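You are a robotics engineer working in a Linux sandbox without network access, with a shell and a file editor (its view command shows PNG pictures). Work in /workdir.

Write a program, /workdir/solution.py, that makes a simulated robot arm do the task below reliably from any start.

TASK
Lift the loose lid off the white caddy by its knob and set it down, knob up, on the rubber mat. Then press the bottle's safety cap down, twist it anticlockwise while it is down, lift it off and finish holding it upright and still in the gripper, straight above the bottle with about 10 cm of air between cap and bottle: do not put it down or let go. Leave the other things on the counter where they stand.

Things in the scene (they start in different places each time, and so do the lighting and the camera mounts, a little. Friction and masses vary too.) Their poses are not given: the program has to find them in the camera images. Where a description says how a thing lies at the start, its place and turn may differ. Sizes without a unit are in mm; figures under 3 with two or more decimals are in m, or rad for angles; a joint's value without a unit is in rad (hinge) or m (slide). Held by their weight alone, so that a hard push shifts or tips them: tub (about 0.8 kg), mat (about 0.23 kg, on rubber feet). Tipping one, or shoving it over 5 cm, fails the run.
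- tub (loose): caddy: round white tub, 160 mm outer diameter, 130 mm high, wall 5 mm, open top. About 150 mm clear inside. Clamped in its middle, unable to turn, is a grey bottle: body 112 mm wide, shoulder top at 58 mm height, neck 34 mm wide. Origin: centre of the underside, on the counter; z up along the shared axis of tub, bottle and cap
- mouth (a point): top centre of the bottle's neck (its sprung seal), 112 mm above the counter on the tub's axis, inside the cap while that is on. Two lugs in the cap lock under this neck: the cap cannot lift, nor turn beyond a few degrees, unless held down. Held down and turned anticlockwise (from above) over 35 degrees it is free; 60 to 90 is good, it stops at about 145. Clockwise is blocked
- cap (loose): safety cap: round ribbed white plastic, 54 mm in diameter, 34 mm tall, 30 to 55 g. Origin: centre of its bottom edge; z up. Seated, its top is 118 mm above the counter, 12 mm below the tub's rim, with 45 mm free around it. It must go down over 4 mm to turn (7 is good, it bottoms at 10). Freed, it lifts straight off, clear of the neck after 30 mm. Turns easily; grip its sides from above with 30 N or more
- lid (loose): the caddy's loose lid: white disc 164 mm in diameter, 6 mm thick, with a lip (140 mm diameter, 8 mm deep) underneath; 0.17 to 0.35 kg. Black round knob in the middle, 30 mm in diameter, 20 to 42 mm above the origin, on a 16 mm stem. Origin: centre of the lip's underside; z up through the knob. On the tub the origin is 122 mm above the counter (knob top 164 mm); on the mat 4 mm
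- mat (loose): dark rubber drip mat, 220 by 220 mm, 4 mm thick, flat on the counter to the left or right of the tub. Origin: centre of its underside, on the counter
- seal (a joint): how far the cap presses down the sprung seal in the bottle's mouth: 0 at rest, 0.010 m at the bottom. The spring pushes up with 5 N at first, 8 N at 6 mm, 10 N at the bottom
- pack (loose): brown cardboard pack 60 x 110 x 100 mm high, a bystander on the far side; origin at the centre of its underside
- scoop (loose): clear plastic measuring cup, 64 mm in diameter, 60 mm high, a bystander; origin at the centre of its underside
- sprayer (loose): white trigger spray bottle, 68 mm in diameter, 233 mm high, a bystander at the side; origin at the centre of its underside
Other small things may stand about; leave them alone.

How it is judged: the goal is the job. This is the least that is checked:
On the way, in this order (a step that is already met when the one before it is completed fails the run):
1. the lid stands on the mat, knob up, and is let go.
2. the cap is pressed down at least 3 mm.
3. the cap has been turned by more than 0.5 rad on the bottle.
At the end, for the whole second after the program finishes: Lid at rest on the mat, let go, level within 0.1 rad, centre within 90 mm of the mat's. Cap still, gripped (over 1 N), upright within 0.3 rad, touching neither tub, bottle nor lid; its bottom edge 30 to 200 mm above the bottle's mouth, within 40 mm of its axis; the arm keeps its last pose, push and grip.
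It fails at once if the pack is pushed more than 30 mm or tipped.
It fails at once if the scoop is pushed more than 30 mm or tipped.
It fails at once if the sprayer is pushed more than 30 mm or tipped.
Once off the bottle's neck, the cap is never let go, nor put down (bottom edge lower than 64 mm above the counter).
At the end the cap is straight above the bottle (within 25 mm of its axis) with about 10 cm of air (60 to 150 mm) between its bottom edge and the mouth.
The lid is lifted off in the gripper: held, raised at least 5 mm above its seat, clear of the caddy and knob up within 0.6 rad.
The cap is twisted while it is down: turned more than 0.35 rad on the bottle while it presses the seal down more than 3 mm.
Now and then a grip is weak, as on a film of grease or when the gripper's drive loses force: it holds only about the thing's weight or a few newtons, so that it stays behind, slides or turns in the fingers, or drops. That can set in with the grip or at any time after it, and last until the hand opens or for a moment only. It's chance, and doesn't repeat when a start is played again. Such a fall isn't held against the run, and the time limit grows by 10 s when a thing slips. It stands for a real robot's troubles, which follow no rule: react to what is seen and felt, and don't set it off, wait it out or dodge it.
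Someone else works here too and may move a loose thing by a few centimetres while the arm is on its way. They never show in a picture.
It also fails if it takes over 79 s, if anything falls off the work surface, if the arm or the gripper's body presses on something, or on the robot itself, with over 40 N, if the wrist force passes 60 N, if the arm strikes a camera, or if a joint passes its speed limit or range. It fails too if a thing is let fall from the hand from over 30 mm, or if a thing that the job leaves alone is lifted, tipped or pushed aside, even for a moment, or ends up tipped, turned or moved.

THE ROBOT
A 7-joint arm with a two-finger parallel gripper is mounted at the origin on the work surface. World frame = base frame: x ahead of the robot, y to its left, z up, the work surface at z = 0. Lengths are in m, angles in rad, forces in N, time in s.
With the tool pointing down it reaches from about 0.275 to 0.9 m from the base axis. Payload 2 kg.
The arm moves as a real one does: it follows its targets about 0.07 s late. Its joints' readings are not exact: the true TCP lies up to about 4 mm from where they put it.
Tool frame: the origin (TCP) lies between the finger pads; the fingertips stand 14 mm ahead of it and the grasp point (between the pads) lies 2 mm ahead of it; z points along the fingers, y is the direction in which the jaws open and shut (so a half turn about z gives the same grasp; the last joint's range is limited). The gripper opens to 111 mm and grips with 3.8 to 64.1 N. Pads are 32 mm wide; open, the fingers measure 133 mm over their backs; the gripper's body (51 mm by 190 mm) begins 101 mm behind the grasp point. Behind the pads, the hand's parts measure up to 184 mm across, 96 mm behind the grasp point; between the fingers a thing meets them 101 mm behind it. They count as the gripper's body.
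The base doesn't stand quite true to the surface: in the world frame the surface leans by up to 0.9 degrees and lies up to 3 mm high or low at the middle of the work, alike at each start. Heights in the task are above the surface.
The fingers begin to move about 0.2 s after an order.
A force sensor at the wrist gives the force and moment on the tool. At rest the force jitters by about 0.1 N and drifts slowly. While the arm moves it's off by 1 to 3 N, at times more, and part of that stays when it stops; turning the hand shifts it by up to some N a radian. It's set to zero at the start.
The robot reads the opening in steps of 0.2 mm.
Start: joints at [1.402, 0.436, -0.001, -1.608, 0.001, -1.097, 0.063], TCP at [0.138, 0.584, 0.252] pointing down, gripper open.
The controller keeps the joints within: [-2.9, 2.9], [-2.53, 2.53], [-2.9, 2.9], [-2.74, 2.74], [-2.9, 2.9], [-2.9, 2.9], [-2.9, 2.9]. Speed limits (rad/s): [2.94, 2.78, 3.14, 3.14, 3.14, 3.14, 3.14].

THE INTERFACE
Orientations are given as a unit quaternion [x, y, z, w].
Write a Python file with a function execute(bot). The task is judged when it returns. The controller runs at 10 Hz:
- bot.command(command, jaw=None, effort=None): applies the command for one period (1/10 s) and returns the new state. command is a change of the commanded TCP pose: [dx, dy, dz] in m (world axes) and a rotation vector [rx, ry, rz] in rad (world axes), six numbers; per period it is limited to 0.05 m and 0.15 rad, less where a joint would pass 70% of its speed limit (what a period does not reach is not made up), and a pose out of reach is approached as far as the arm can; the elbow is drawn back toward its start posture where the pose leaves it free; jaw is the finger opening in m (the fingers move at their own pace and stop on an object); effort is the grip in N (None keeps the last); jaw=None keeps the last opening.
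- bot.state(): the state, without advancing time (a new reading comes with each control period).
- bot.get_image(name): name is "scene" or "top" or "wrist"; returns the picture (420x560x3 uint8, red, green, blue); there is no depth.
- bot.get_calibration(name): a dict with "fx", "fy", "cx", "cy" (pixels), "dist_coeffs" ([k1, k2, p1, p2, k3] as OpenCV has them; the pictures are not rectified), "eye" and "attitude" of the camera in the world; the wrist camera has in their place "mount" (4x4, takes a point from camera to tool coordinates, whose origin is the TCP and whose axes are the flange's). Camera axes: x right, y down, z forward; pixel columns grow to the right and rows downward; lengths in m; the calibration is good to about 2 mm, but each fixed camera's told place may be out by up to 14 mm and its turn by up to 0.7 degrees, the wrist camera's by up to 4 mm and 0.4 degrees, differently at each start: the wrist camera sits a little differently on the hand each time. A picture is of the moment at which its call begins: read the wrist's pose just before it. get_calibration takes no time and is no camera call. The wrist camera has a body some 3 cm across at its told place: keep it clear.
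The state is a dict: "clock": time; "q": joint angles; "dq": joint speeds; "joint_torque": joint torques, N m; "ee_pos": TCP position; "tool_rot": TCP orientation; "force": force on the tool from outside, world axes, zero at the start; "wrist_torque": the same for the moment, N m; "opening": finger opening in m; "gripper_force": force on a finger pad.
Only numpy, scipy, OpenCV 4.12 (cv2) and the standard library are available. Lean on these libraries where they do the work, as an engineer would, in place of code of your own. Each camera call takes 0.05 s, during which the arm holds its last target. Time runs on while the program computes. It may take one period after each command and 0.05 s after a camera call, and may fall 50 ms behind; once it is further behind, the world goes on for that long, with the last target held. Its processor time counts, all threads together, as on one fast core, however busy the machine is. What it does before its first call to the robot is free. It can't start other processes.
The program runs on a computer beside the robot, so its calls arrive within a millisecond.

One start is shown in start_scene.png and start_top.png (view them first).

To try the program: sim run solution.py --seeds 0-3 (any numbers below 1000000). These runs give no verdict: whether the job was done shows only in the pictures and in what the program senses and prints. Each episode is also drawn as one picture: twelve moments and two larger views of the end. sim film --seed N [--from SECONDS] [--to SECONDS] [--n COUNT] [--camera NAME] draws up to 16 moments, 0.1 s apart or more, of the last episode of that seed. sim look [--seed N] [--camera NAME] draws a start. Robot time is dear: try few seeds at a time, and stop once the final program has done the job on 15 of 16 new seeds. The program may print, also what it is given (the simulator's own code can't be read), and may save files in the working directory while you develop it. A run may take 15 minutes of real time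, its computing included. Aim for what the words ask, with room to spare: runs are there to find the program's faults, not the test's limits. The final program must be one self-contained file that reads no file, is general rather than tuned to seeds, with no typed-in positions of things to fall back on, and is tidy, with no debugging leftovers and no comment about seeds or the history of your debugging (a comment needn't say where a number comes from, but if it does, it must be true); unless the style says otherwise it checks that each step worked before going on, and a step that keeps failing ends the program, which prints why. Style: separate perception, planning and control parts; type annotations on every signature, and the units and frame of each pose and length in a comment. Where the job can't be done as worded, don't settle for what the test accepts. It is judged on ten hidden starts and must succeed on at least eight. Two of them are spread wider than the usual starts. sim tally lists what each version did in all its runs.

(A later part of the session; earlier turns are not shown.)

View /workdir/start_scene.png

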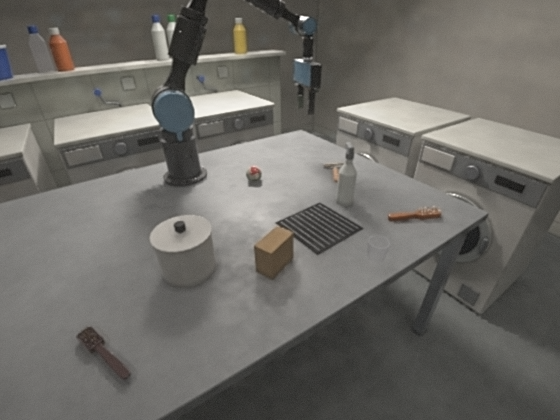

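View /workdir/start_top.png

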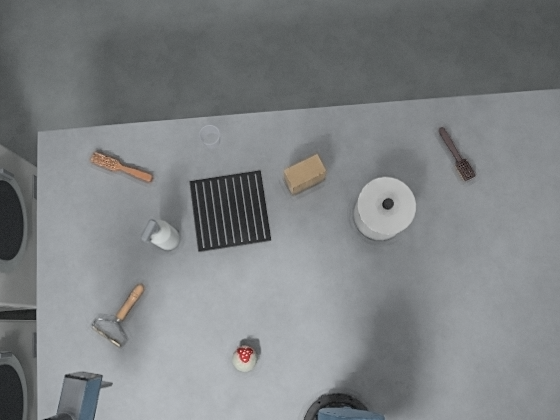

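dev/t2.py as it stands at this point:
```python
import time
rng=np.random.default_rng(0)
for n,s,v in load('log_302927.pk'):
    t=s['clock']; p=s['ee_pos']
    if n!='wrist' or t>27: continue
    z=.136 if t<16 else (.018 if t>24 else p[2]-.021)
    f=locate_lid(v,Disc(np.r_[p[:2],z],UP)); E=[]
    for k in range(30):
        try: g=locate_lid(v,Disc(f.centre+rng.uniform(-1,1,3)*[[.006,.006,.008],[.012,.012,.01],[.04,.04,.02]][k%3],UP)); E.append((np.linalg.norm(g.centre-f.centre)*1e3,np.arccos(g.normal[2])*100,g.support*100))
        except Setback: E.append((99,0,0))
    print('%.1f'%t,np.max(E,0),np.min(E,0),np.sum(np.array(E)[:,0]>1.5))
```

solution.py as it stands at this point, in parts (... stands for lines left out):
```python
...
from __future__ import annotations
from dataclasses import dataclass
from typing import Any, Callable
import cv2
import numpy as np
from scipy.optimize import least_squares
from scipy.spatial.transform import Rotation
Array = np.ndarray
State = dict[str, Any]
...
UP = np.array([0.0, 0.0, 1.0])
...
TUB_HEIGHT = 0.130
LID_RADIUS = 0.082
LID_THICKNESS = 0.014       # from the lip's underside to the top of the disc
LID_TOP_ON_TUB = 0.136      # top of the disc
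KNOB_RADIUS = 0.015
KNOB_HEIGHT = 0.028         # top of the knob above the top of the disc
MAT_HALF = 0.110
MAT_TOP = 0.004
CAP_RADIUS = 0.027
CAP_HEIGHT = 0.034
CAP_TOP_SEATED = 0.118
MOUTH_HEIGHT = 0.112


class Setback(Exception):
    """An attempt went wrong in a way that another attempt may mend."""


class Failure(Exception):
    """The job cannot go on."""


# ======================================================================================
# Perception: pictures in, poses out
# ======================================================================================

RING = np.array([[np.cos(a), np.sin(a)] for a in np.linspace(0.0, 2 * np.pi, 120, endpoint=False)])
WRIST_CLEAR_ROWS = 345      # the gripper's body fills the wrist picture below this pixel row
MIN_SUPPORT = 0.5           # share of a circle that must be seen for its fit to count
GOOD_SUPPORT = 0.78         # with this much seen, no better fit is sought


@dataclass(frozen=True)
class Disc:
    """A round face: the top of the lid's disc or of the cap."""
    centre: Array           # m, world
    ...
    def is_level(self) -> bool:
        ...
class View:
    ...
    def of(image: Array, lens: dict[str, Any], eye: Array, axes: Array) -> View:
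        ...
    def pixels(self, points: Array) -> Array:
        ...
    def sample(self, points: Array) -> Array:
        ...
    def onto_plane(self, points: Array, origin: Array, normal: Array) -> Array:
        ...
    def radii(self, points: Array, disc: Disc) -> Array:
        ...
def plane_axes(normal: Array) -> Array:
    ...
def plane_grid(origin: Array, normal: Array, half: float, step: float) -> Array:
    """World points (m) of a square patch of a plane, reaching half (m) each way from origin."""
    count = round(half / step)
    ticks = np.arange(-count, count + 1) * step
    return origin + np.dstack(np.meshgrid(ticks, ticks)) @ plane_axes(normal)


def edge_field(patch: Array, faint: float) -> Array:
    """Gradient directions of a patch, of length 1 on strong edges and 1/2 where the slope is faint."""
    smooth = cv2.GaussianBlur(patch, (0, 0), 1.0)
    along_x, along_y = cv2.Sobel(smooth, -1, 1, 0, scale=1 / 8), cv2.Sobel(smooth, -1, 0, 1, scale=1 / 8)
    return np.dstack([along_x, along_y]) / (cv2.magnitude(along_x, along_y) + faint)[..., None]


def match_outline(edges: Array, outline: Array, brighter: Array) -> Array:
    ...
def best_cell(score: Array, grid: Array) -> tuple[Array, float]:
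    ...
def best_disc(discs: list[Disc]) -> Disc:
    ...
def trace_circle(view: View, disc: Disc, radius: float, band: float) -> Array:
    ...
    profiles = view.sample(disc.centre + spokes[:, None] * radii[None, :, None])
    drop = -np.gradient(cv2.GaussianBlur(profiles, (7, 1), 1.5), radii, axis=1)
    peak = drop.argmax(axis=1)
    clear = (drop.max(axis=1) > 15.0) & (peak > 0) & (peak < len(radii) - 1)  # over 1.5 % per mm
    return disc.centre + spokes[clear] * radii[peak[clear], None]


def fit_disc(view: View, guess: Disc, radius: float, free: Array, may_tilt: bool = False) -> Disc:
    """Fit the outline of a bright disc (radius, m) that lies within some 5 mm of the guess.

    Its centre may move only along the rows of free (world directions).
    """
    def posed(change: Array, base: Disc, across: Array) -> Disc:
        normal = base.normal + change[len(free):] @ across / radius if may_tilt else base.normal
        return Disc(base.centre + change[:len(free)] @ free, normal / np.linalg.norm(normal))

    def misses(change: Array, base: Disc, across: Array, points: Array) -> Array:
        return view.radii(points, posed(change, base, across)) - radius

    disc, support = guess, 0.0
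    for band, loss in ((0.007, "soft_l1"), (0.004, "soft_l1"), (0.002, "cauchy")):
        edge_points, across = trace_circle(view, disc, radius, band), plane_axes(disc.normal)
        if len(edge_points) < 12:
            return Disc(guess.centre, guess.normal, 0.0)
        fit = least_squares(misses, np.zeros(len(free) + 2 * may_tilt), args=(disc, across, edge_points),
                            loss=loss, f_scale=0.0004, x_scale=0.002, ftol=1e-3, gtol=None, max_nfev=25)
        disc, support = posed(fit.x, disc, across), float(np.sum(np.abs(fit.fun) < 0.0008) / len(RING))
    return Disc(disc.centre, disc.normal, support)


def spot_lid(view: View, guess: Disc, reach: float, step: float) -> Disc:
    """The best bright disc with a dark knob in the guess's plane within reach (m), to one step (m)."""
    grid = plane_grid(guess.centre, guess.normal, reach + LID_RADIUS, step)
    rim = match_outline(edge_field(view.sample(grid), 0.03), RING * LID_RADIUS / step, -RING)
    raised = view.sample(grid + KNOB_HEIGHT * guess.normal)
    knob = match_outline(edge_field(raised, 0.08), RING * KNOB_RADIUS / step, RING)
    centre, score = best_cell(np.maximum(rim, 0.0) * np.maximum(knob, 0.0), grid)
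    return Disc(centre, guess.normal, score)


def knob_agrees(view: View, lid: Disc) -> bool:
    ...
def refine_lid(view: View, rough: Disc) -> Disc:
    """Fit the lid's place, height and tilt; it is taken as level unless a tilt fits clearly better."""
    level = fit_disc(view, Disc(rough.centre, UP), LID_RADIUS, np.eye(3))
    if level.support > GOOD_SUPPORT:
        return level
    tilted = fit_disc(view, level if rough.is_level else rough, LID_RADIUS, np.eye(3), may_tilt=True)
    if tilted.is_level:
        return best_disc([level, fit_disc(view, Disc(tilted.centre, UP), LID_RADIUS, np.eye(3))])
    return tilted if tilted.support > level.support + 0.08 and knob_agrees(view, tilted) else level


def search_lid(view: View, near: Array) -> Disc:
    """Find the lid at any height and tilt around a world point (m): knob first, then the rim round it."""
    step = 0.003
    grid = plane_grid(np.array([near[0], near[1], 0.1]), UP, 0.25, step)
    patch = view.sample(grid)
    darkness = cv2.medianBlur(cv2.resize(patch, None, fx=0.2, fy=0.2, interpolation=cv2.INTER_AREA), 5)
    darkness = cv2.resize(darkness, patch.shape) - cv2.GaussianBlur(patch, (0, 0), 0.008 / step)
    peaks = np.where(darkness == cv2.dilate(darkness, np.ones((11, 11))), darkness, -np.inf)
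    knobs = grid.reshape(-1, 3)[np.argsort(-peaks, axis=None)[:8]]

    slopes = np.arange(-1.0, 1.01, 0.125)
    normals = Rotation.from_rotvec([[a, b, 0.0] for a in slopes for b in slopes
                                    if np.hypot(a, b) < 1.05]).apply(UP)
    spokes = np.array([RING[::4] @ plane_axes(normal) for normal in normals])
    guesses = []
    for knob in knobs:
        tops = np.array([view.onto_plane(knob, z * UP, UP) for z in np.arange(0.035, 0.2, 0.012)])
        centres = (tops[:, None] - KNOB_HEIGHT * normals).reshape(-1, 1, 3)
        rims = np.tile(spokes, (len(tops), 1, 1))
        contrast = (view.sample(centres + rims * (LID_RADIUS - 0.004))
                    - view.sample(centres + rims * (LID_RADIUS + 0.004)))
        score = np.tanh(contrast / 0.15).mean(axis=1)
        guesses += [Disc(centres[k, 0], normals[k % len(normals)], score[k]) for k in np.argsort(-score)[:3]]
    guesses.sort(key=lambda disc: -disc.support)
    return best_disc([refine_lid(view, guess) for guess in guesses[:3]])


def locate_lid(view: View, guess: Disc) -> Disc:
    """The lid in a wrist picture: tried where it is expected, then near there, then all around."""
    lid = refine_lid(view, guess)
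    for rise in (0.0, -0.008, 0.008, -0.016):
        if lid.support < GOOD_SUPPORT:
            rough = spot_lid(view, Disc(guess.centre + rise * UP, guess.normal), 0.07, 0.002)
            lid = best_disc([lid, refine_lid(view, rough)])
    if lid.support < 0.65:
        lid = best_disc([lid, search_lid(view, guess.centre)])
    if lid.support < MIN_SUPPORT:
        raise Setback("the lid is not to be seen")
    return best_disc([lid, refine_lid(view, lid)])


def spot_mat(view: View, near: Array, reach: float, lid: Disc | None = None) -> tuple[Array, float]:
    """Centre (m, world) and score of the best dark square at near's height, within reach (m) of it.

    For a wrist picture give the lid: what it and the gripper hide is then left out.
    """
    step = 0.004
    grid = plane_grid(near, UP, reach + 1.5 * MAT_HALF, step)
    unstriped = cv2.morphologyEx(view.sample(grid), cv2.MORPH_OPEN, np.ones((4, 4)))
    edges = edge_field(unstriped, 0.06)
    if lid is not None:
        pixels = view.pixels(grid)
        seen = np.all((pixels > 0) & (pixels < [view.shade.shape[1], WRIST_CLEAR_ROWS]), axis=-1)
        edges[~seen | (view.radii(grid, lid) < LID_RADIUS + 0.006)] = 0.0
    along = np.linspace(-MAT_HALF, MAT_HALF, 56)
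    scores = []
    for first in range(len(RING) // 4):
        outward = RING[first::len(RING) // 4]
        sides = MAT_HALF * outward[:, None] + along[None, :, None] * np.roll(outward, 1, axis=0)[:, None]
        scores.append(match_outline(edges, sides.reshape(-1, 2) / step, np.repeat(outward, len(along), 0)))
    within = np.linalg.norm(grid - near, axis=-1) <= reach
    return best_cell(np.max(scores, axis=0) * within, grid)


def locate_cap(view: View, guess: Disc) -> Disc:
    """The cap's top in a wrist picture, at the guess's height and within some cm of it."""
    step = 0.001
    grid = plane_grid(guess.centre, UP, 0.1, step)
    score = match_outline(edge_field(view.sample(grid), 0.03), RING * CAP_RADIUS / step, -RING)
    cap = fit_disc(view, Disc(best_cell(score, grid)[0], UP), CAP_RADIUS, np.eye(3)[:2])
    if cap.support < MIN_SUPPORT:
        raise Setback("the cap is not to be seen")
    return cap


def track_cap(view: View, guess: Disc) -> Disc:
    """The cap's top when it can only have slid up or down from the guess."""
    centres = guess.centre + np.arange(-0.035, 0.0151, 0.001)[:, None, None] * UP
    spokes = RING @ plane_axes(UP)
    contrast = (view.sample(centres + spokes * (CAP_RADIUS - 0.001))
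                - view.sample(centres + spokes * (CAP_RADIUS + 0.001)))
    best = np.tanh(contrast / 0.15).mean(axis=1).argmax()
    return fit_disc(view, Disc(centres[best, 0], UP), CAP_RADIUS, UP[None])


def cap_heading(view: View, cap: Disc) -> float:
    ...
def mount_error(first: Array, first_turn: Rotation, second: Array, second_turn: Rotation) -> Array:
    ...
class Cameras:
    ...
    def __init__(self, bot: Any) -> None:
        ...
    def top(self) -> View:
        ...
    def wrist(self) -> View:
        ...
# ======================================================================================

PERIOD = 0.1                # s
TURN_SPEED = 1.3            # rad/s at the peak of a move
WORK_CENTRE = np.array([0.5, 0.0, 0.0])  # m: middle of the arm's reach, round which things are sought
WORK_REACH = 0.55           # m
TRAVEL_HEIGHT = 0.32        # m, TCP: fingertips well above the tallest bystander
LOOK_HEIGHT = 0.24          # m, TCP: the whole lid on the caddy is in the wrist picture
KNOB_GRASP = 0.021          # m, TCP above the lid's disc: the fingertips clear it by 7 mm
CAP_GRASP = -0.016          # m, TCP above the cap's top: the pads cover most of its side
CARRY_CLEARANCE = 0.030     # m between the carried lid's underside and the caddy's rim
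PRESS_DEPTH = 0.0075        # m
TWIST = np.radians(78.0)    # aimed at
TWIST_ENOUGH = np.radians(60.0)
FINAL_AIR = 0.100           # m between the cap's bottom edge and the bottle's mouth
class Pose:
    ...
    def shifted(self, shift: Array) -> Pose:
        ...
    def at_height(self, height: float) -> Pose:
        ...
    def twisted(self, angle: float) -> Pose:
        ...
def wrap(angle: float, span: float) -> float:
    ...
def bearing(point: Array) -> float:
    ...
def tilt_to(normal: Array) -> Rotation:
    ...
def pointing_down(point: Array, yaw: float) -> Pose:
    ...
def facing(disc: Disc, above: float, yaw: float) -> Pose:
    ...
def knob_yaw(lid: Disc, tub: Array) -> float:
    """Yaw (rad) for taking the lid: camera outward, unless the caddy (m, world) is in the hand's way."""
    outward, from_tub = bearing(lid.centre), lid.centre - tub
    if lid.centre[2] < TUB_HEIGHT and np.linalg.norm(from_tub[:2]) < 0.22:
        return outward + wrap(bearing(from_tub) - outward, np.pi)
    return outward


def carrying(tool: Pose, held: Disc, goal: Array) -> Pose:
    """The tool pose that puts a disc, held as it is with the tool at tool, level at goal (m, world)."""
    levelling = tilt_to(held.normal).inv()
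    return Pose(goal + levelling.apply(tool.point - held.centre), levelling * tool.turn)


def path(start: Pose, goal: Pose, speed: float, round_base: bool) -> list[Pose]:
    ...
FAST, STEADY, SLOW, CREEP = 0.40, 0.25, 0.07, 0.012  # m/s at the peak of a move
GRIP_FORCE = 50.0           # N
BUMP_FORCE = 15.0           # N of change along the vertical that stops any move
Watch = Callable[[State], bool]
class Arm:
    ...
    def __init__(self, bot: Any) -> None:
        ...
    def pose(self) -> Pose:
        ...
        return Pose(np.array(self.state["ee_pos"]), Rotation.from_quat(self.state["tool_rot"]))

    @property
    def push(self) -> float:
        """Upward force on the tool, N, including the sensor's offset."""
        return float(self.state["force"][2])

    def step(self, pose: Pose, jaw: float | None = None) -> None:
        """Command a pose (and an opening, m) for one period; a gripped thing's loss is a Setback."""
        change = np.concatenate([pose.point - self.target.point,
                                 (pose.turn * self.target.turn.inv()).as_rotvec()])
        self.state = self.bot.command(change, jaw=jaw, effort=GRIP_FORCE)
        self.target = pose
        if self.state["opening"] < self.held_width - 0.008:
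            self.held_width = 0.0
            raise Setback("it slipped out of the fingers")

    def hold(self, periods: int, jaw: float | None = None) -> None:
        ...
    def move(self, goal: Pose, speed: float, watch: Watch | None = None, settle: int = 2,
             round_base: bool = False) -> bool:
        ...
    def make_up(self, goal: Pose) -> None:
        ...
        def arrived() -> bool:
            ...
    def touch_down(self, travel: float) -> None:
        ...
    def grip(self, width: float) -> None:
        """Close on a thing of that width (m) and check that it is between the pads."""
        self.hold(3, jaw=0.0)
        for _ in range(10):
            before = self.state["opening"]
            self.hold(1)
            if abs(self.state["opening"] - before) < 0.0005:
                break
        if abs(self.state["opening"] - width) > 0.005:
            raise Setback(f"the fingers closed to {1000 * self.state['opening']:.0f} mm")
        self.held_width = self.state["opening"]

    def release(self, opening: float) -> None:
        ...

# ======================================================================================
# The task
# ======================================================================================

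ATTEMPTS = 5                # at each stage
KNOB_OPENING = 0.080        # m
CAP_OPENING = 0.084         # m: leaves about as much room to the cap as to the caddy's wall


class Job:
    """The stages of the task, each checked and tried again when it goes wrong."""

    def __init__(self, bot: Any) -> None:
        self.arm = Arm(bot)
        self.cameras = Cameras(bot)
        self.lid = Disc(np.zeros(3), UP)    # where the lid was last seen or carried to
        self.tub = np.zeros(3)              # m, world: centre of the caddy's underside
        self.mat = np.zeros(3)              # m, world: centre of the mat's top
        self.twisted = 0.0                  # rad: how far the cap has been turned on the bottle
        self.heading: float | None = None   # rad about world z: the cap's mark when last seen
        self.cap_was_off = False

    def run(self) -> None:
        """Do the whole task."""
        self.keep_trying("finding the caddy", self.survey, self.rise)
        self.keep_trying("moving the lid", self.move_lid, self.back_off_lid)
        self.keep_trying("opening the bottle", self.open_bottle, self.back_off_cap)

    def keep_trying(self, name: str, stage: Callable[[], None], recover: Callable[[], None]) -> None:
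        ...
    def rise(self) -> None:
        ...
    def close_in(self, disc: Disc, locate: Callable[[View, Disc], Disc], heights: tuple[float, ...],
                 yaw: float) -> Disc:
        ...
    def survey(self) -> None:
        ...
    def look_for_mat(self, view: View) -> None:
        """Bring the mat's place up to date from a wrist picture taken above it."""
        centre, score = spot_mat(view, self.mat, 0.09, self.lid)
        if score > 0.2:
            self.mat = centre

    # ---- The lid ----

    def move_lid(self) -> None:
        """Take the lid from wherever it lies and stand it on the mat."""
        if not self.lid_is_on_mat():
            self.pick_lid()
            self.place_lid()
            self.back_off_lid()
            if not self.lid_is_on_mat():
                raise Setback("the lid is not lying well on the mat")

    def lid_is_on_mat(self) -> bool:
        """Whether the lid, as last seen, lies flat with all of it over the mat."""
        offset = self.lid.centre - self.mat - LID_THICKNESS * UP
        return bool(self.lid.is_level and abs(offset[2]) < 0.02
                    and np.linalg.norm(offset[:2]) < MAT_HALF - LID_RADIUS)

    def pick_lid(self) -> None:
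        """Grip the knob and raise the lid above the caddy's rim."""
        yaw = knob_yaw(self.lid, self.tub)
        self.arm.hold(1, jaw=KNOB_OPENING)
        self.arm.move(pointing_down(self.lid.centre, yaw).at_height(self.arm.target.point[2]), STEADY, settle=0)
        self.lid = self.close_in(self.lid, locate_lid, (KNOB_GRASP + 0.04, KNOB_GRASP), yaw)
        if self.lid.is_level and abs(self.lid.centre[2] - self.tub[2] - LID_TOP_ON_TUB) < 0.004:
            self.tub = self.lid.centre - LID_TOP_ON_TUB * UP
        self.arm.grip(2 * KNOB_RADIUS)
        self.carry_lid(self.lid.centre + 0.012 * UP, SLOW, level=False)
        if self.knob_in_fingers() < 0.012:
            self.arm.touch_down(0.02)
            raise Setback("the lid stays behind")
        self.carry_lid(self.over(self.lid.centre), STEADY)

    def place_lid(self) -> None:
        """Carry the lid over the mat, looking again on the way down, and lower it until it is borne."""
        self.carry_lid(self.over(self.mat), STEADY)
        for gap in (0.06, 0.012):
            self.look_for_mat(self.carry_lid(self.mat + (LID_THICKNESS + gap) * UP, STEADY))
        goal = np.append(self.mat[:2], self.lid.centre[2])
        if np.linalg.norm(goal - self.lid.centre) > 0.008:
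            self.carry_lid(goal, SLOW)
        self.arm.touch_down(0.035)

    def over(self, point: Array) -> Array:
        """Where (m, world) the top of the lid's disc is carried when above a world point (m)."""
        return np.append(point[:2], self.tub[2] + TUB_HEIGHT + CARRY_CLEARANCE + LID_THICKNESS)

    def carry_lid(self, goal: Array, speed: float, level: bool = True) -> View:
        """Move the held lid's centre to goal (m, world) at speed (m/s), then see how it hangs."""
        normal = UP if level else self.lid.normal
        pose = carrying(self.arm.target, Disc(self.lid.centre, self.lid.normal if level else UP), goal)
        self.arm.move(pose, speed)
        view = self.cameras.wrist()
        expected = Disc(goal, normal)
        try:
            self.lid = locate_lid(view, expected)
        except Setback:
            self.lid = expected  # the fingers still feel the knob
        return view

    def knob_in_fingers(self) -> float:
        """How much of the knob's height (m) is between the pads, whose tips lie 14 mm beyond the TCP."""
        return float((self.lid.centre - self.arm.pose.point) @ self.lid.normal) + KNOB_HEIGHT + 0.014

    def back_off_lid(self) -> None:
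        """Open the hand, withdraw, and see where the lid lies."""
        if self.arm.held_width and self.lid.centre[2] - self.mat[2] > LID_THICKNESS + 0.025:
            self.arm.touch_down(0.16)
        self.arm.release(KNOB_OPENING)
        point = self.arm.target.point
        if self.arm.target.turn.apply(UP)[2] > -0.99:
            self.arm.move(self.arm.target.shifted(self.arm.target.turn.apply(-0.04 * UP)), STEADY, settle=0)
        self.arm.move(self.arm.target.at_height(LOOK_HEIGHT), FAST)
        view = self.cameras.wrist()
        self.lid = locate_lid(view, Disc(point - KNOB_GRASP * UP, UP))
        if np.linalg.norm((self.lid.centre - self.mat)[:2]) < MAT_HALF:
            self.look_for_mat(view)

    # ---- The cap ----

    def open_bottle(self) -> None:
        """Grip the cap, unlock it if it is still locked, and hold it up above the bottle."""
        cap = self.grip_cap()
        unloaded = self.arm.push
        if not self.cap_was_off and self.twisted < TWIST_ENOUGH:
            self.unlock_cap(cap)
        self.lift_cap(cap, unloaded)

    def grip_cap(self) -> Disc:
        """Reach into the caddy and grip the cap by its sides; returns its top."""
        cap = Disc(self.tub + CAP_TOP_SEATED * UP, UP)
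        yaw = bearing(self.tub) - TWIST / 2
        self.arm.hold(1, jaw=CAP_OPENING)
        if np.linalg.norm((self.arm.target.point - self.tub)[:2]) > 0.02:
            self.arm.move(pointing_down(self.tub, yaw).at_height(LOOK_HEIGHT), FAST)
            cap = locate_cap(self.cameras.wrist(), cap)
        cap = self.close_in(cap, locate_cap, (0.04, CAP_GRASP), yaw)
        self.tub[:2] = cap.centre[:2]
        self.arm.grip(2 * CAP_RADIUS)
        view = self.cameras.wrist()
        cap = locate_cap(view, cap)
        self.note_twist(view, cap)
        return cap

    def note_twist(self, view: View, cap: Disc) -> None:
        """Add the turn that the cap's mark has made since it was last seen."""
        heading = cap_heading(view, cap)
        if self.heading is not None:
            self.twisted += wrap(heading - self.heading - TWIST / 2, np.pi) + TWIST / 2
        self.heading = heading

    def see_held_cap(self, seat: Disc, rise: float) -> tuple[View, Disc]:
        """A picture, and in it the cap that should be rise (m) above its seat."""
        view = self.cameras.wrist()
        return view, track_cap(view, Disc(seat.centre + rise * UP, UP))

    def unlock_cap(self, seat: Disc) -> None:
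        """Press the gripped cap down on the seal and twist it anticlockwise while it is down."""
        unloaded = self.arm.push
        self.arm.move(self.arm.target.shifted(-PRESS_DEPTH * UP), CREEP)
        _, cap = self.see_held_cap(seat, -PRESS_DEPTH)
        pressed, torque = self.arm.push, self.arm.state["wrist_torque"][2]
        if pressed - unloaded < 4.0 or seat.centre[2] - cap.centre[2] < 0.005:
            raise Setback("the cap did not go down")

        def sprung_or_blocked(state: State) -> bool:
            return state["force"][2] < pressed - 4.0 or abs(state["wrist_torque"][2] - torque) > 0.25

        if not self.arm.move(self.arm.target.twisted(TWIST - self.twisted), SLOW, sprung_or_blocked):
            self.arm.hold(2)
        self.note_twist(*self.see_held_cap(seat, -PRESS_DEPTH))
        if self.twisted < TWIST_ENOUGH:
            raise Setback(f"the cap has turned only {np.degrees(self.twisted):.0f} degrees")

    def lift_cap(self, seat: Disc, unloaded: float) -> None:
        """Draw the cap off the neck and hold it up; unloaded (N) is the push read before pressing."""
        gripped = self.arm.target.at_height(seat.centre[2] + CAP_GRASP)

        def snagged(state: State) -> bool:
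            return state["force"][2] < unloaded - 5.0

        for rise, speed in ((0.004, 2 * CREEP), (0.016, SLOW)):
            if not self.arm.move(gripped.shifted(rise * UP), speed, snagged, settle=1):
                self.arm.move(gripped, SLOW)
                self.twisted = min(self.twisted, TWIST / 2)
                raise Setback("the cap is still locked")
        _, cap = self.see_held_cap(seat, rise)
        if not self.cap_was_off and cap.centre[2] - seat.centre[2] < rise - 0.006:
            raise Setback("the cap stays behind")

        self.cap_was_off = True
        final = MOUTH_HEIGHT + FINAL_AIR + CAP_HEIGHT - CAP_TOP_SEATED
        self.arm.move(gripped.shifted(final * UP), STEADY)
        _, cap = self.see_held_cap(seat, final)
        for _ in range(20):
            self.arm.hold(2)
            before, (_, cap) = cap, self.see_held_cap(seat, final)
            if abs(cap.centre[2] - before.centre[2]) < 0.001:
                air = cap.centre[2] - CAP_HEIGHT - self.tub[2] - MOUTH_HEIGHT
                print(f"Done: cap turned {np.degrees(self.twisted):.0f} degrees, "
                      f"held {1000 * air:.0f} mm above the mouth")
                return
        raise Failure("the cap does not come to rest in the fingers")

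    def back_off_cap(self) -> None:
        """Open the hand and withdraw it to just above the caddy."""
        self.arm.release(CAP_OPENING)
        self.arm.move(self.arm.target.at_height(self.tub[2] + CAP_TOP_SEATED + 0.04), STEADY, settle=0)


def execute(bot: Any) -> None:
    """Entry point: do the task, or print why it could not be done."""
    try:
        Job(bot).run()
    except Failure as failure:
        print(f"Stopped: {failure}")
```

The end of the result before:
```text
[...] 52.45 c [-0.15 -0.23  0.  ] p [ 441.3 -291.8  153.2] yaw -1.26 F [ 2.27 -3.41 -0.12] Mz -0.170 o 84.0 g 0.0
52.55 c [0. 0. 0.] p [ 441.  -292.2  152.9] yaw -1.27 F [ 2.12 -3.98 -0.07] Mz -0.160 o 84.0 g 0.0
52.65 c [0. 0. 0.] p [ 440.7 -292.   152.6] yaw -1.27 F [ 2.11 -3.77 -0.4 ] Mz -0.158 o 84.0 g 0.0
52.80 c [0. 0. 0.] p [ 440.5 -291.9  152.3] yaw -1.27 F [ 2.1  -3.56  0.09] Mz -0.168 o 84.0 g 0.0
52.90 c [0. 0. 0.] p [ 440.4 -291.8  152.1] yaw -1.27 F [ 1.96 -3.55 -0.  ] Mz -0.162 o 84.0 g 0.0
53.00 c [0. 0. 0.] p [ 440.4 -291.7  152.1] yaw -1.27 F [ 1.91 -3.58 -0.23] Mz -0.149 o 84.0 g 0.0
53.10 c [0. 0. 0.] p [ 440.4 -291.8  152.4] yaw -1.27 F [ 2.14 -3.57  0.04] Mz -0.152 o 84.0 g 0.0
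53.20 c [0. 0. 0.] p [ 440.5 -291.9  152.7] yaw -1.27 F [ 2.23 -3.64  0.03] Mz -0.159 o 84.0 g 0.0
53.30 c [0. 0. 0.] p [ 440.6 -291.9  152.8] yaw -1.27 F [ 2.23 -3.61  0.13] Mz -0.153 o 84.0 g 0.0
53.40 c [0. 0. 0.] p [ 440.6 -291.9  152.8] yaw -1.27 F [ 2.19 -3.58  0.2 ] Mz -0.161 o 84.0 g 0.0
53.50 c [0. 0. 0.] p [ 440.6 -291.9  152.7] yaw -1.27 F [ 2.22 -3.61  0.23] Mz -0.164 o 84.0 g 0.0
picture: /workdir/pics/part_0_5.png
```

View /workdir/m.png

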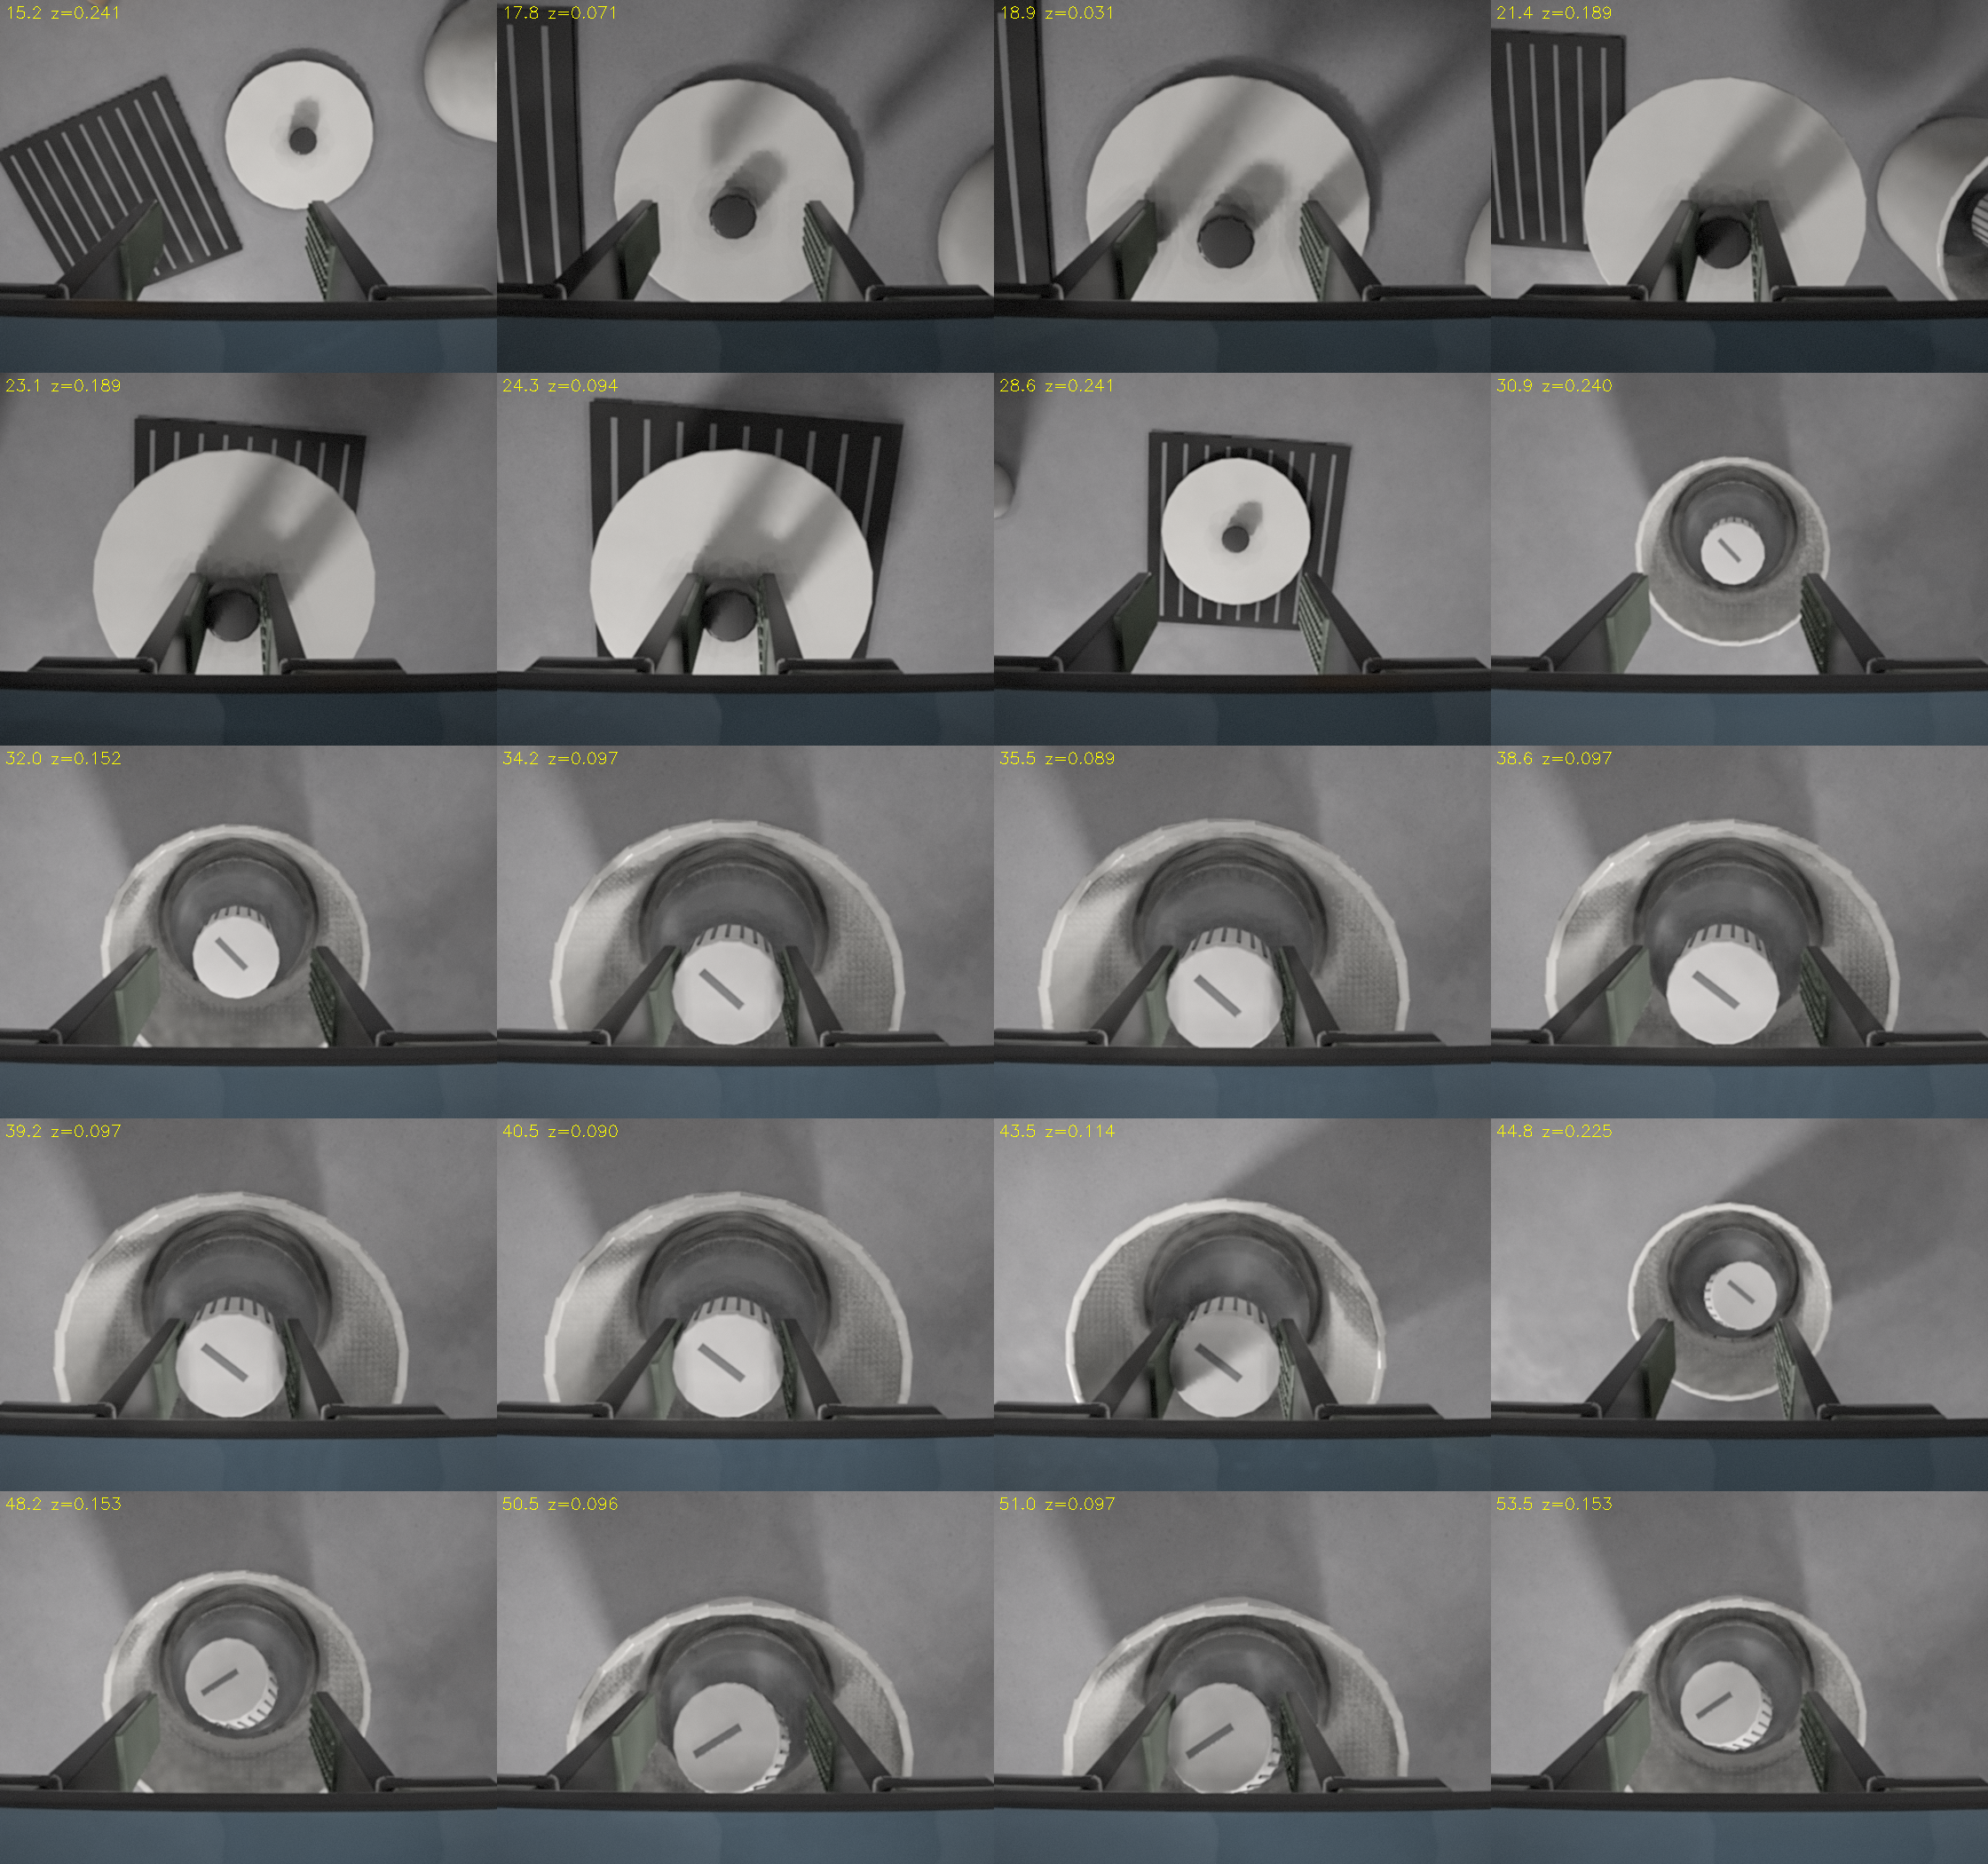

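```bash
cd /workdir; python3 - <<'E'
s=open('solution.py').read()
def rep(a,b,n=1):
    global s
    assert s.count(a)>=1,a
    s=s.replace(a,b)
def block(start,end,new):
    global s
    a=s.index(start); b=s.index(end,a); s=s[:a]+new+s[b:]

rep("WRIST_CLEAR_ROWS = 345      # the gripper's body fills the wrist picture below this pixel row\nMIN_SUPPORT = 0.5           # share of a circle that must be seen for its fit to count\n",
"""WRIST_CLEAR_ROWS = 320      # below this pixel row the gripper's body may fill the wrist picture
LID_SUPPORT = 0.5           # share of the lid's outline that must be seen for a fit to count
CAP_SUPPORT = 0.4           # the same for the cap, which the hand shades and partly hides
""")
rep("lid.support < MIN_SUPPORT","lid.support < LID_SUPPORT"); rep("cap.support < MIN_SUPPORT","cap.support < CAP_SUPPORT")
block("def fit_disc","def spot_lid",'''def fit_disc(views: list[View], guess: Disc, radius: float, free: Array, may_tilt: bool = False) -> Disc:
    """Fit the outline of a bright disc (radius, m) that lies within some 5 mm of the guess.

    Its centre may move only along the rows of free (world directions).
    """
    def posed(change: Array, base: Disc, across: Array) -> Disc:
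        normal = base.normal + change[len(free):] @ across / radius if may_tilt else base.normal
        return Disc(base.centre + change[:len(free)] @ free, normal / np.linalg.norm(normal))

    def misses(change: Array, base: Disc, across: Array, traces: list[Array]) -> Array:
        moved = posed(change, base, across)
        return np.concatenate([view.radii(trace, moved) for view, trace in zip(views, traces)]) - radius

    disc, support = guess, 0.0
    for band, loss in ((0.007, "soft_l1"), (0.004, "soft_l1"), (0.002, "cauchy")):
        traces, across = [trace_circle(view, disc, radius, band) for view in views], plane_axes(disc.normal)
        if min(map(len, traces)) < 12:
            return Disc(guess.centre, guess.normal, 0.0)
        fit = least_squares(misses, np.zeros(len(free) + 2 * may_tilt), args=(disc, across, traces),
                            loss=loss, f_scale=0.0004, x_scale=0.002, ftol=1e-3, gtol=None, max_nfev=25)
        disc = posed(fit.x, disc, across)
        support = float(np.sum(np.abs(fit.fun) < 0.0008) / (len(RING) * len(views)))
    return Disc(disc.centre, disc.normal, support)


''')
rep("fit_disc(view, ","fit_disc([view], ")
rep('''def edge_field(''','''def tilted_normals(step: float) -> Array:
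    """Unit vectors (rows, world) spread step (rad) apart, from the vertical to about 1 rad off it."""
    slopes = np.arange(-1.0, 1.01, step)
    return Rotation.from_rotvec([[a, b, 0.0] for a in slopes for b in slopes
                                 if np.hypot(a, b) < 1.05]).apply(UP)


def edge_field(''')
block("    slopes = np.arange(-1.0, 1.01, 0.125)","    spokes = np.array([RING[::4]","    normals = tilted_normals(0.125)\n")
block("def locate_cap","def track_cap",'''def spot_cap(view: View, guess: Disc, step: float) -> Disc:
    """The best bright disc of the cap's size in the guess's plane, within 7 cm of it, to one step (m)."""
    grid = plane_grid(guess.centre, guess.normal, 0.07 + CAP_RADIUS, step)
    score = match_outline(edge_field(view.sample(grid), 0.03), RING * CAP_RADIUS / step, -RING)
    centre, support = best_cell(score, grid)
    return Disc(centre, guess.normal, support)


def locate_cap(view: View, guess: Disc) -> Disc:
    """The top of the upright cap in a wrist picture, at the guess's height."""
    cap = fit_disc([view], spot_cap(view, guess, 0.001), CAP_RADIUS, np.eye(3)[:2])
    if cap.support < CAP_SUPPORT:
        raise Setback("the cap is not to be seen")
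    return cap


def triangulate(views: list[View], points: list[Array]) -> Array:
    """The world point (m) nearest to each view's line of sight to its point (m, world)."""
    rays = [(point - view.eye) / np.linalg.norm(point - view.eye) for view, point in zip(views, points)]
    across = [np.eye(3) - np.outer(ray, ray) for ray in rays]
    return np.linalg.solve(sum(across), sum(a @ view.eye for a, view in zip(across, views)))


def search_cap(views: list[View], near: Array) -> Disc:
    """The cap's top at any height and tilt around a world point (m), from pictures taken from two sides."""
    guesses = []
    for normal in tilted_normals(0.25):
        spots = [spot_cap(view, Disc(near, normal), 0.002) for view in views]
        guesses.append(Disc(triangulate(views, [spot.centre for spot in spots]), normal,
                            sum(spot.support for spot in spots)))
    guesses.sort(key=lambda disc: -disc.support)
    cap = best_disc([fit_disc(views, guess, CAP_RADIUS, np.eye(3), may_tilt=True) for guess in guesses[:5]])
    if cap.support < 0.6 or np.linalg.norm(cap.centre - near) > 0.07:
        raise Setback("the fallen cap is not to be seen top up in the caddy")
    return cap


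''')
rep('''def carrying(''','''def fallen_cap_grasp(cap: Disc, tub: Array) -> Pose:
    """Tool pose, pointing down, for a cap lying anyhow in the caddy (tub: m, world, its underside's centre).

    The jaws close across the direction in which the cap leans or lies off centre.
    """
    middle = cap.centre + CAP_GRASP * cap.normal
    offset = (middle - tub)[:2]
    along = bearing(cap.normal if np.linalg.norm(cap.normal[:2]) > 0.15 else offset)
    yaw = bearing(tub) + wrap(along - bearing(tub), np.pi)
    inward = offset * min(1.0, 0.038 / np.linalg.norm(offset))  # keeps the fingers off the wall
    height = max(middle[2], tub[2] + SHOULDER_HEIGHT + FINGERTIPS + 0.006)
    return pointing_down(np.append(tub[:2] + inward, height), yaw)


def carrying(''')
rep("MOUTH_HEIGHT = 0.112\n","MOUTH_HEIGHT = 0.112\nSHOULDER_HEIGHT = 0.058\nFINGERTIPS = 0.014          # beyond the TCP\n")
rep('''    def step(self''','''    @property
    def grip_is_weak(self) -> bool:
        """Whether the fingers squeeze much less than they are told to."""
        return bool(self.state["gripper_force"] < 0.4 * GRIP_FORCE)

    def step(self''')
rep("if abs(self.state[\"opening\"] - width) > 0.005:","if abs(self.state[\"opening\"] - width) > 0.006:")
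rep("CAP_OPENING = 0.084         # m: leaves about as much room to the cap as to the caddy's wall\n","CAP_OPENING = 0.084         # m: leaves about as much room to the cap as to the caddy's wall\nFALLEN_CAP_OPENING = 0.070  # m: narrower, as a fallen cap may lie near the wall\n")
rep('''self.move_lid, self.back_off_lid)''','''self.move_lid, self.recover_lid)''')
rep('''self.open_bottle, self.back_off_cap)''','''self.open_bottle, self.recover_cap)''')
block("    def move_lid","    def lid_is_on_mat",'''    def move_lid(self) -> None:
        """Take the lid from wherever it lies and stand it on the mat."""
        if not self.arm.held_width:
            if self.lid_is_on_mat():
                return
            self.pick_lid()
        self.place_lid()
        self.leave_lid()
        if not self.lid_is_on_mat():
            raise Setback("the lid is not lying well on the mat")

    def recover_lid(self) -> None:
        """Raise the lid again if it is still held; otherwise withdraw and see where it lies."""
        if self.arm.held_width:
            self.carry_lid(self.over(self.lid.centre), SLOW)
        else:
            self.leave_lid()

''')
block("        self.carry_lid(self.lid.centre + 0.012","    def place_lid",'''        self.carry_lid(self.lid.centre + 0.012 * UP, SLOW, level=False)
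        self.check_lid_grip()
        self.carry_lid(self.over(self.lid.centre), STEADY, level=False)
        self.check_lid_grip()

    def check_lid_grip(self) -> None:
        """Put the lid back where it was just raised from, if the grip is weak or has slid off the knob."""
        in_fingers = (self.lid.centre - self.arm.pose.point) @ self.lid.normal + KNOB_HEIGHT + FINGERTIPS
        if self.arm.grip_is_weak or in_fingers < 0.012:
            self.arm.touch_down(TUB_HEIGHT + CARRY_CLEARANCE + 0.02)
            self.arm.release(KNOB_OPENING)
            raise Setback("the grip on the knob does not hold")

''')
rep("for gap in (0.06, 0.012):","for gap in (0.06, 0.024):"); rep("self.arm.touch_down(0.035)","self.arm.touch_down(0.045)")
block("    def carry_lid","def execute",'''    def carry_lid(self, goal: Array, speed: float, level: bool = True) -> View:
        """Move the held lid's centre to goal (m, world) at speed (m/s), then see how it hangs."""
        if level:
            self.arm.move(carrying(self.arm.target, self.lid, goal), speed)
        else:
            self.arm.move(self.arm.target.shifted(goal - self.lid.centre), speed)
        self.lid = Disc(goal, UP if level else self.lid.normal)
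        view = self.cameras.wrist()
        seen = track_lid(view, self.lid)
        if seen.support >= LID_SUPPORT and np.linalg.norm(seen.centre - goal) < 0.03:
            self.lid = seen
        return view

    def leave_lid(self) -> None:
        """Open the hand, withdraw, and see where the lid lies."""
        self.arm.release(KNOB_OPENING)
        tool = self.arm.target
        expected = Disc(tool.point - KNOB_GRASP * UP, UP)
        if tool.turn.apply(UP)[2] > -0.99:
            self.arm.move(tool.shifted(tool.turn.apply(-0.04 * UP)), STEADY, settle=0)
        for height in (LOOK_HEIGHT, SEARCH_HEIGHT):
            self.arm.move(pointing_down(self.arm.target.point, bearing(tool.turn.apply([1.0, 0.0, 0.0])))
                          .at_height(height), FAST)
            view = self.cameras.wrist()
            lid = search_for_lid(view, expected)
            if lid.support >= GOOD_SUPPORT:
                break
        self.lid = require(lid, LID_SUPPORT, "lid")
        if np.linalg.norm((self.lid.centre - self.mat)[:2]) < MAT_HALF:
            self.look_for_mat(view)

    # ---- The cap ----

    def open_bottle(self) -> None:
        """Get the cap off the bottle, or back if it has fallen, and hold it up above the bottle."""
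        if not self.cap_was_off:
            self.grip_cap()
            unloaded, seat = self.arm.push, self.cap.centre
            if self.twisted < TWIST_ENOUGH:
                self.unlock_cap()
            self.draw_cap_off(seat, unloaded)
        elif not self.arm.held_width:
            self.retrieve_cap()
        self.hold_cap_up()

    def recover_cap(self) -> None:
        """Open the hand and withdraw to above the caddy, unless it holds the freed cap."""
        if not (self.cap_was_off and self.arm.held_width):
            self.arm.release(FALLEN_CAP_OPENING if self.cap_was_off else CAP_OPENING)
            clear = self.tub[2] + CAP_TOP_SEATED + 0.04
            self.arm.move(self.arm.target.at_height(max(clear, self.arm.target.point[2])), STEADY, settle=0)

    def grip_cap(self) -> None:
        """Reach into the caddy and grip the seated cap by its sides."""
        cap = Disc(self.tub + CAP_TOP_SEATED * UP, UP)
        yaw = bearing(self.tub) - TWIST / 2
        self.arm.hold(1, jaw=CAP_OPENING)
        if np.linalg.norm((self.arm.target.point - self.tub)[:2]) > 0.02:
            self.arm.move(pointing_down(self.tub, yaw).at_height(LOOK_HEIGHT), FAST)
            cap = locate_cap(self.cameras.wrist(), cap)
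        cap = self.close_in(cap, locate_cap, (0.04, CAP_GRASP), yaw)
        self.tub[:2] = cap.centre[:2]
        self.arm.grip(2 * CAP_RADIUS)
        view = self.cameras.wrist()
        self.cap = locate_cap(view, cap)
        self.note_twist(view)

    def note_twist(self, view: View) -> None:
        """Add the turn that the cap's mark has made since it was last seen."""
        heading = cap_heading(view, self.cap)
        if self.heading is not None:
            self.twisted += wrap(heading - self.heading - TWIST / 2, np.pi) + TWIST / 2
        self.heading = heading

    def see_held_cap(self, expected: Array) -> View:
        """Take a picture and find the cap's top in it, above or below where it is expected (m, world)."""
        view = self.cameras.wrist()
        seen = track_cap(view, Disc(expected, UP))
        self.cap = seen if seen.support >= CAP_SUPPORT else Disc(expected, UP)
        return view

    def unlock_cap(self) -> None:
        """Press the gripped cap down on the seal and twist it anticlockwise while it is down."""
        unloaded, seat = self.arm.push, self.cap.centre
        self.arm.move(self.arm.target.shifted(-PRESS_DEPTH * UP), CREEP)
        self.see_held_cap(seat - PRESS_DEPTH * UP)
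        pressed, torque = self.arm.push, self.arm.state["wrist_torque"][2]
        if pressed - unloaded < 4.0 or seat[2] - self.cap.centre[2] < 0.005:
            raise Setback("the cap did not go down")

        def sprung_or_blocked(state: State) -> bool:
            return state["force"][2] < pressed - 4.0 or abs(state["wrist_torque"][2] - torque) > 0.3

        if not self.arm.move(self.arm.target.twisted(TWIST - self.twisted), SLOW, sprung_or_blocked):
            self.arm.hold(2)
        self.note_twist(self.see_held_cap(self.cap.centre))
        if self.twisted < TWIST_ENOUGH:
            raise Setback(f"the cap has turned only {np.degrees(self.twisted):.0f} degrees")

    def draw_cap_off(self, seat: Array, unloaded: float) -> None:
        """Ease the cap half way up the neck and check that it is free and well held.

        seat (m, world) is the seated cap's top; unloaded (N) is the push read before pressing.
        """
        def snagged(state: State) -> bool:
            return state["force"][2] < unloaded - 5.0

        seated = self.arm.target.shifted((seat[2] - self.cap.centre[2]) * UP)
        for rise, speed in ((0.004, 2 * CREEP), (0.016, SLOW)):
            if not self.arm.move(seated.shifted(rise * UP), speed, snagged, settle=1):
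                self.arm.move(seated, SLOW)
                self.twisted = min(self.twisted, TWIST / 2)
                raise Setback("the cap is still locked")
        self.see_held_cap(seat + rise * UP)
        if self.arm.grip_is_weak or self.cap.centre[2] - seat[2] < rise - 0.005:
            self.arm.move(self.arm.target.shifted(min(0.0, seat[2] + 0.002 - self.cap.centre[2]) * UP), SLOW)
            raise Setback("the grip on the cap does not hold")
        self.cap_was_off = True

    def retrieve_cap(self) -> None:
        """Find the fallen cap in the caddy, grip it, and raise it clear of the rim."""
        views = []
        for side in (0.7, -0.7):
            self.arm.move(pointing_down(self.tub + 0.2 * UP, bearing(self.tub) + side), STEADY)
            views.append(self.cameras.wrist())
        cap = search_cap(views, self.tub + MOUTH_HEIGHT * UP)
        grasp = fallen_cap_grasp(cap, self.tub)
        self.arm.move(grasp.at_height(self.tub[2] + TUB_HEIGHT + 0.04), STEADY)
        self.arm.move(grasp, SLOW / 2)
        self.arm.grip(2 * CAP_RADIUS)
        for shift, speed in ((0.008 * (cap.normal + UP), SLOW / 2), (0.07 * UP, SLOW)):
            self.cap = cap = Disc(cap.centre + shift, cap.normal)
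            self.arm.move(self.arm.target.shifted(shift), speed, settle=0)

    def hold_cap_up(self) -> None:
        """Bring the cap upright to its final place and see that it rests in the fingers.

        While it slides it is kept just above the mouth, so that it would drop back on the neck.
        """
        air = FINAL_AIR
        for _ in range(20):
            goal = self.tub + (MOUTH_HEIGHT + air + CAP_HEIGHT) * UP
            if np.linalg.norm(goal - self.cap.centre) > 0.008:
                self.arm.move(carrying(self.arm.target, self.cap, goal), STEADY)
                self.see_held_cap(goal)
            before = self.cap
            self.arm.hold(2)
            self.see_held_cap(before.centre)
            slid = min(before.support, self.cap.support) > 0.0 and before.centre[2] - self.cap.centre[2] > 0.0015
            firm = not slid and self.arm.state["gripper_force"] > 1.5
            if firm and air == FINAL_AIR and np.linalg.norm(goal - self.cap.centre) <= 0.008:
                return
            air = FINAL_AIR if firm else 0.012
        raise Failure("the cap does not come to rest in the fingers")


''')
rep("        self.twisted = 0.0  ","        self.cap = Disc(np.zeros(3), UP)    # the same for the cap\n        self.twisted = 0.0  ")
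rep('''        self.lid = Disc(np.zeros(3), UP)    # where the lid was last seen or carried to
        self.tub = np.zeros(3)              # m, world: centre of the caddy's underside
        self.mat = np.zeros(3)              # m, world: centre of the mat's top
        self.cap = Disc(np.zeros(3), UP)    # the same for the cap
''','''        self.lid = Disc(np.zeros(3), UP)    # where the lid was last seen or carried to
        self.cap = Disc(np.zeros(3), UP)    # the same for the cap
        self.tub = np.zeros(3)              # m, world: centre of the caddy's underside
        self.mat = np.zeros(3)              # m, world: centre of the mat's top
''')
rep('''self.open_bottle, self.recover_cap)
''','''self.open_bottle, self.recover_cap)
        air = self.cap.centre[2] - CAP_HEIGHT - self.tub[2] - MOUTH_HEIGHT
        print(f"Done: cap turned {np.degrees(self.twisted):.0f} degrees, held {1000 * air:.0f} mm above the mouth")
''')
rep("LOOK_HEIGHT = 0.24 ","SEARCH_HEIGHT = 0.40        # m, TCP: for a wide look round for a fallen lid\nLOOK_HEIGHT = 0.24 ")
block("def locate_lid","def spot_mat",'''def track_lid(view: View, guess: Disc) -> Disc:
    """The lid in a wrist picture, tried where it is expected and then within some cm of there."""
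    lid = refine_lid(view, guess)
    for rise in (0.0, -0.008, 0.008, -0.016):
        if lid.support < GOOD_SUPPORT:
            rough = spot_lid(view, Disc(guess.centre + rise * UP, guess.normal), 0.07, 0.002)
            lid = best_disc([lid, refine_lid(view, rough)])
    return best_disc([lid, refine_lid(view, lid)])


def locate_lid(view: View, guess: Disc) -> Disc:
    """The lid in a wrist picture, near the guess or failing that anywhere around."""
    lid = track_lid(view, guess)
    if lid.support < 0.65:
        lid = best_disc([lid, search_lid(view, guess.centre)])
    if lid.support < LID_SUPPORT:
        raise Setback("the lid is not to be seen")
    return lid


''')
block("        for height in (LOOK_HEIGHT, SEARCH_HEIGHT):","        if np.linalg.norm((self.lid.centre - self.mat)[:2])",'''        above = pointing_down(self.arm.target.point, bearing(tool.turn.apply([1.0, 0.0, 0.0])))
        self.arm.move(above.at_height(LOOK_HEIGHT), FAST)
        view = self.cameras.wrist()
        self.lid = track_lid(view, expected)
        if self.lid.support < GOOD_SUPPORT:
            self.arm.move(above.at_height(SEARCH_HEIGHT), FAST)
            view = self.cameras.wrist()
            self.lid = locate_lid(view, expected)
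''')
open('solution.py','w').write(s)
E
cat > dev/t4.py <<'E'
import time
V=[(s['clock'],v) for n,s,v in load('log_289590.pk') if n=='wrist' and s['clock']>44]
print([round(t,1) for t,v in V])
near=np.array([.4314,-.2793,.107])
t=time.time()
for a,b in ((0,1),(1,2)):
  c=search_cap([V[a][1],V[b][1]],near); print(c.centre*1e3,c.normal*100,c.support,time.time()-t)
print(fallen_cap_grasp(c,near-.112*UP))
V=[(s['clock'],v) for n,s,v in load('log_302927.pk') if n=='wrist']
E
cat solution.py dev/ld.py dev/t4.py > /tmp/t.py; python3 /tmp/t.py
```

```text
[44.8, 48.2, 48.9, 50.5, 51.0, 52.6, 53.5]
Traceback (most recent call last):
  File "/tmp/t.py", line 946, in <module>
    c=search_cap([V[a][1],V[b][1]],near); print(c.centre*1e3,c.normal*100,c.support,time.time()-t)
  File "/tmp/t.py", line 326, in search_cap
    raise Setback("the fallen cap is not to be seen top up in the caddy")
Setback: the fallen cap is not to be seen top up in the caddy
```

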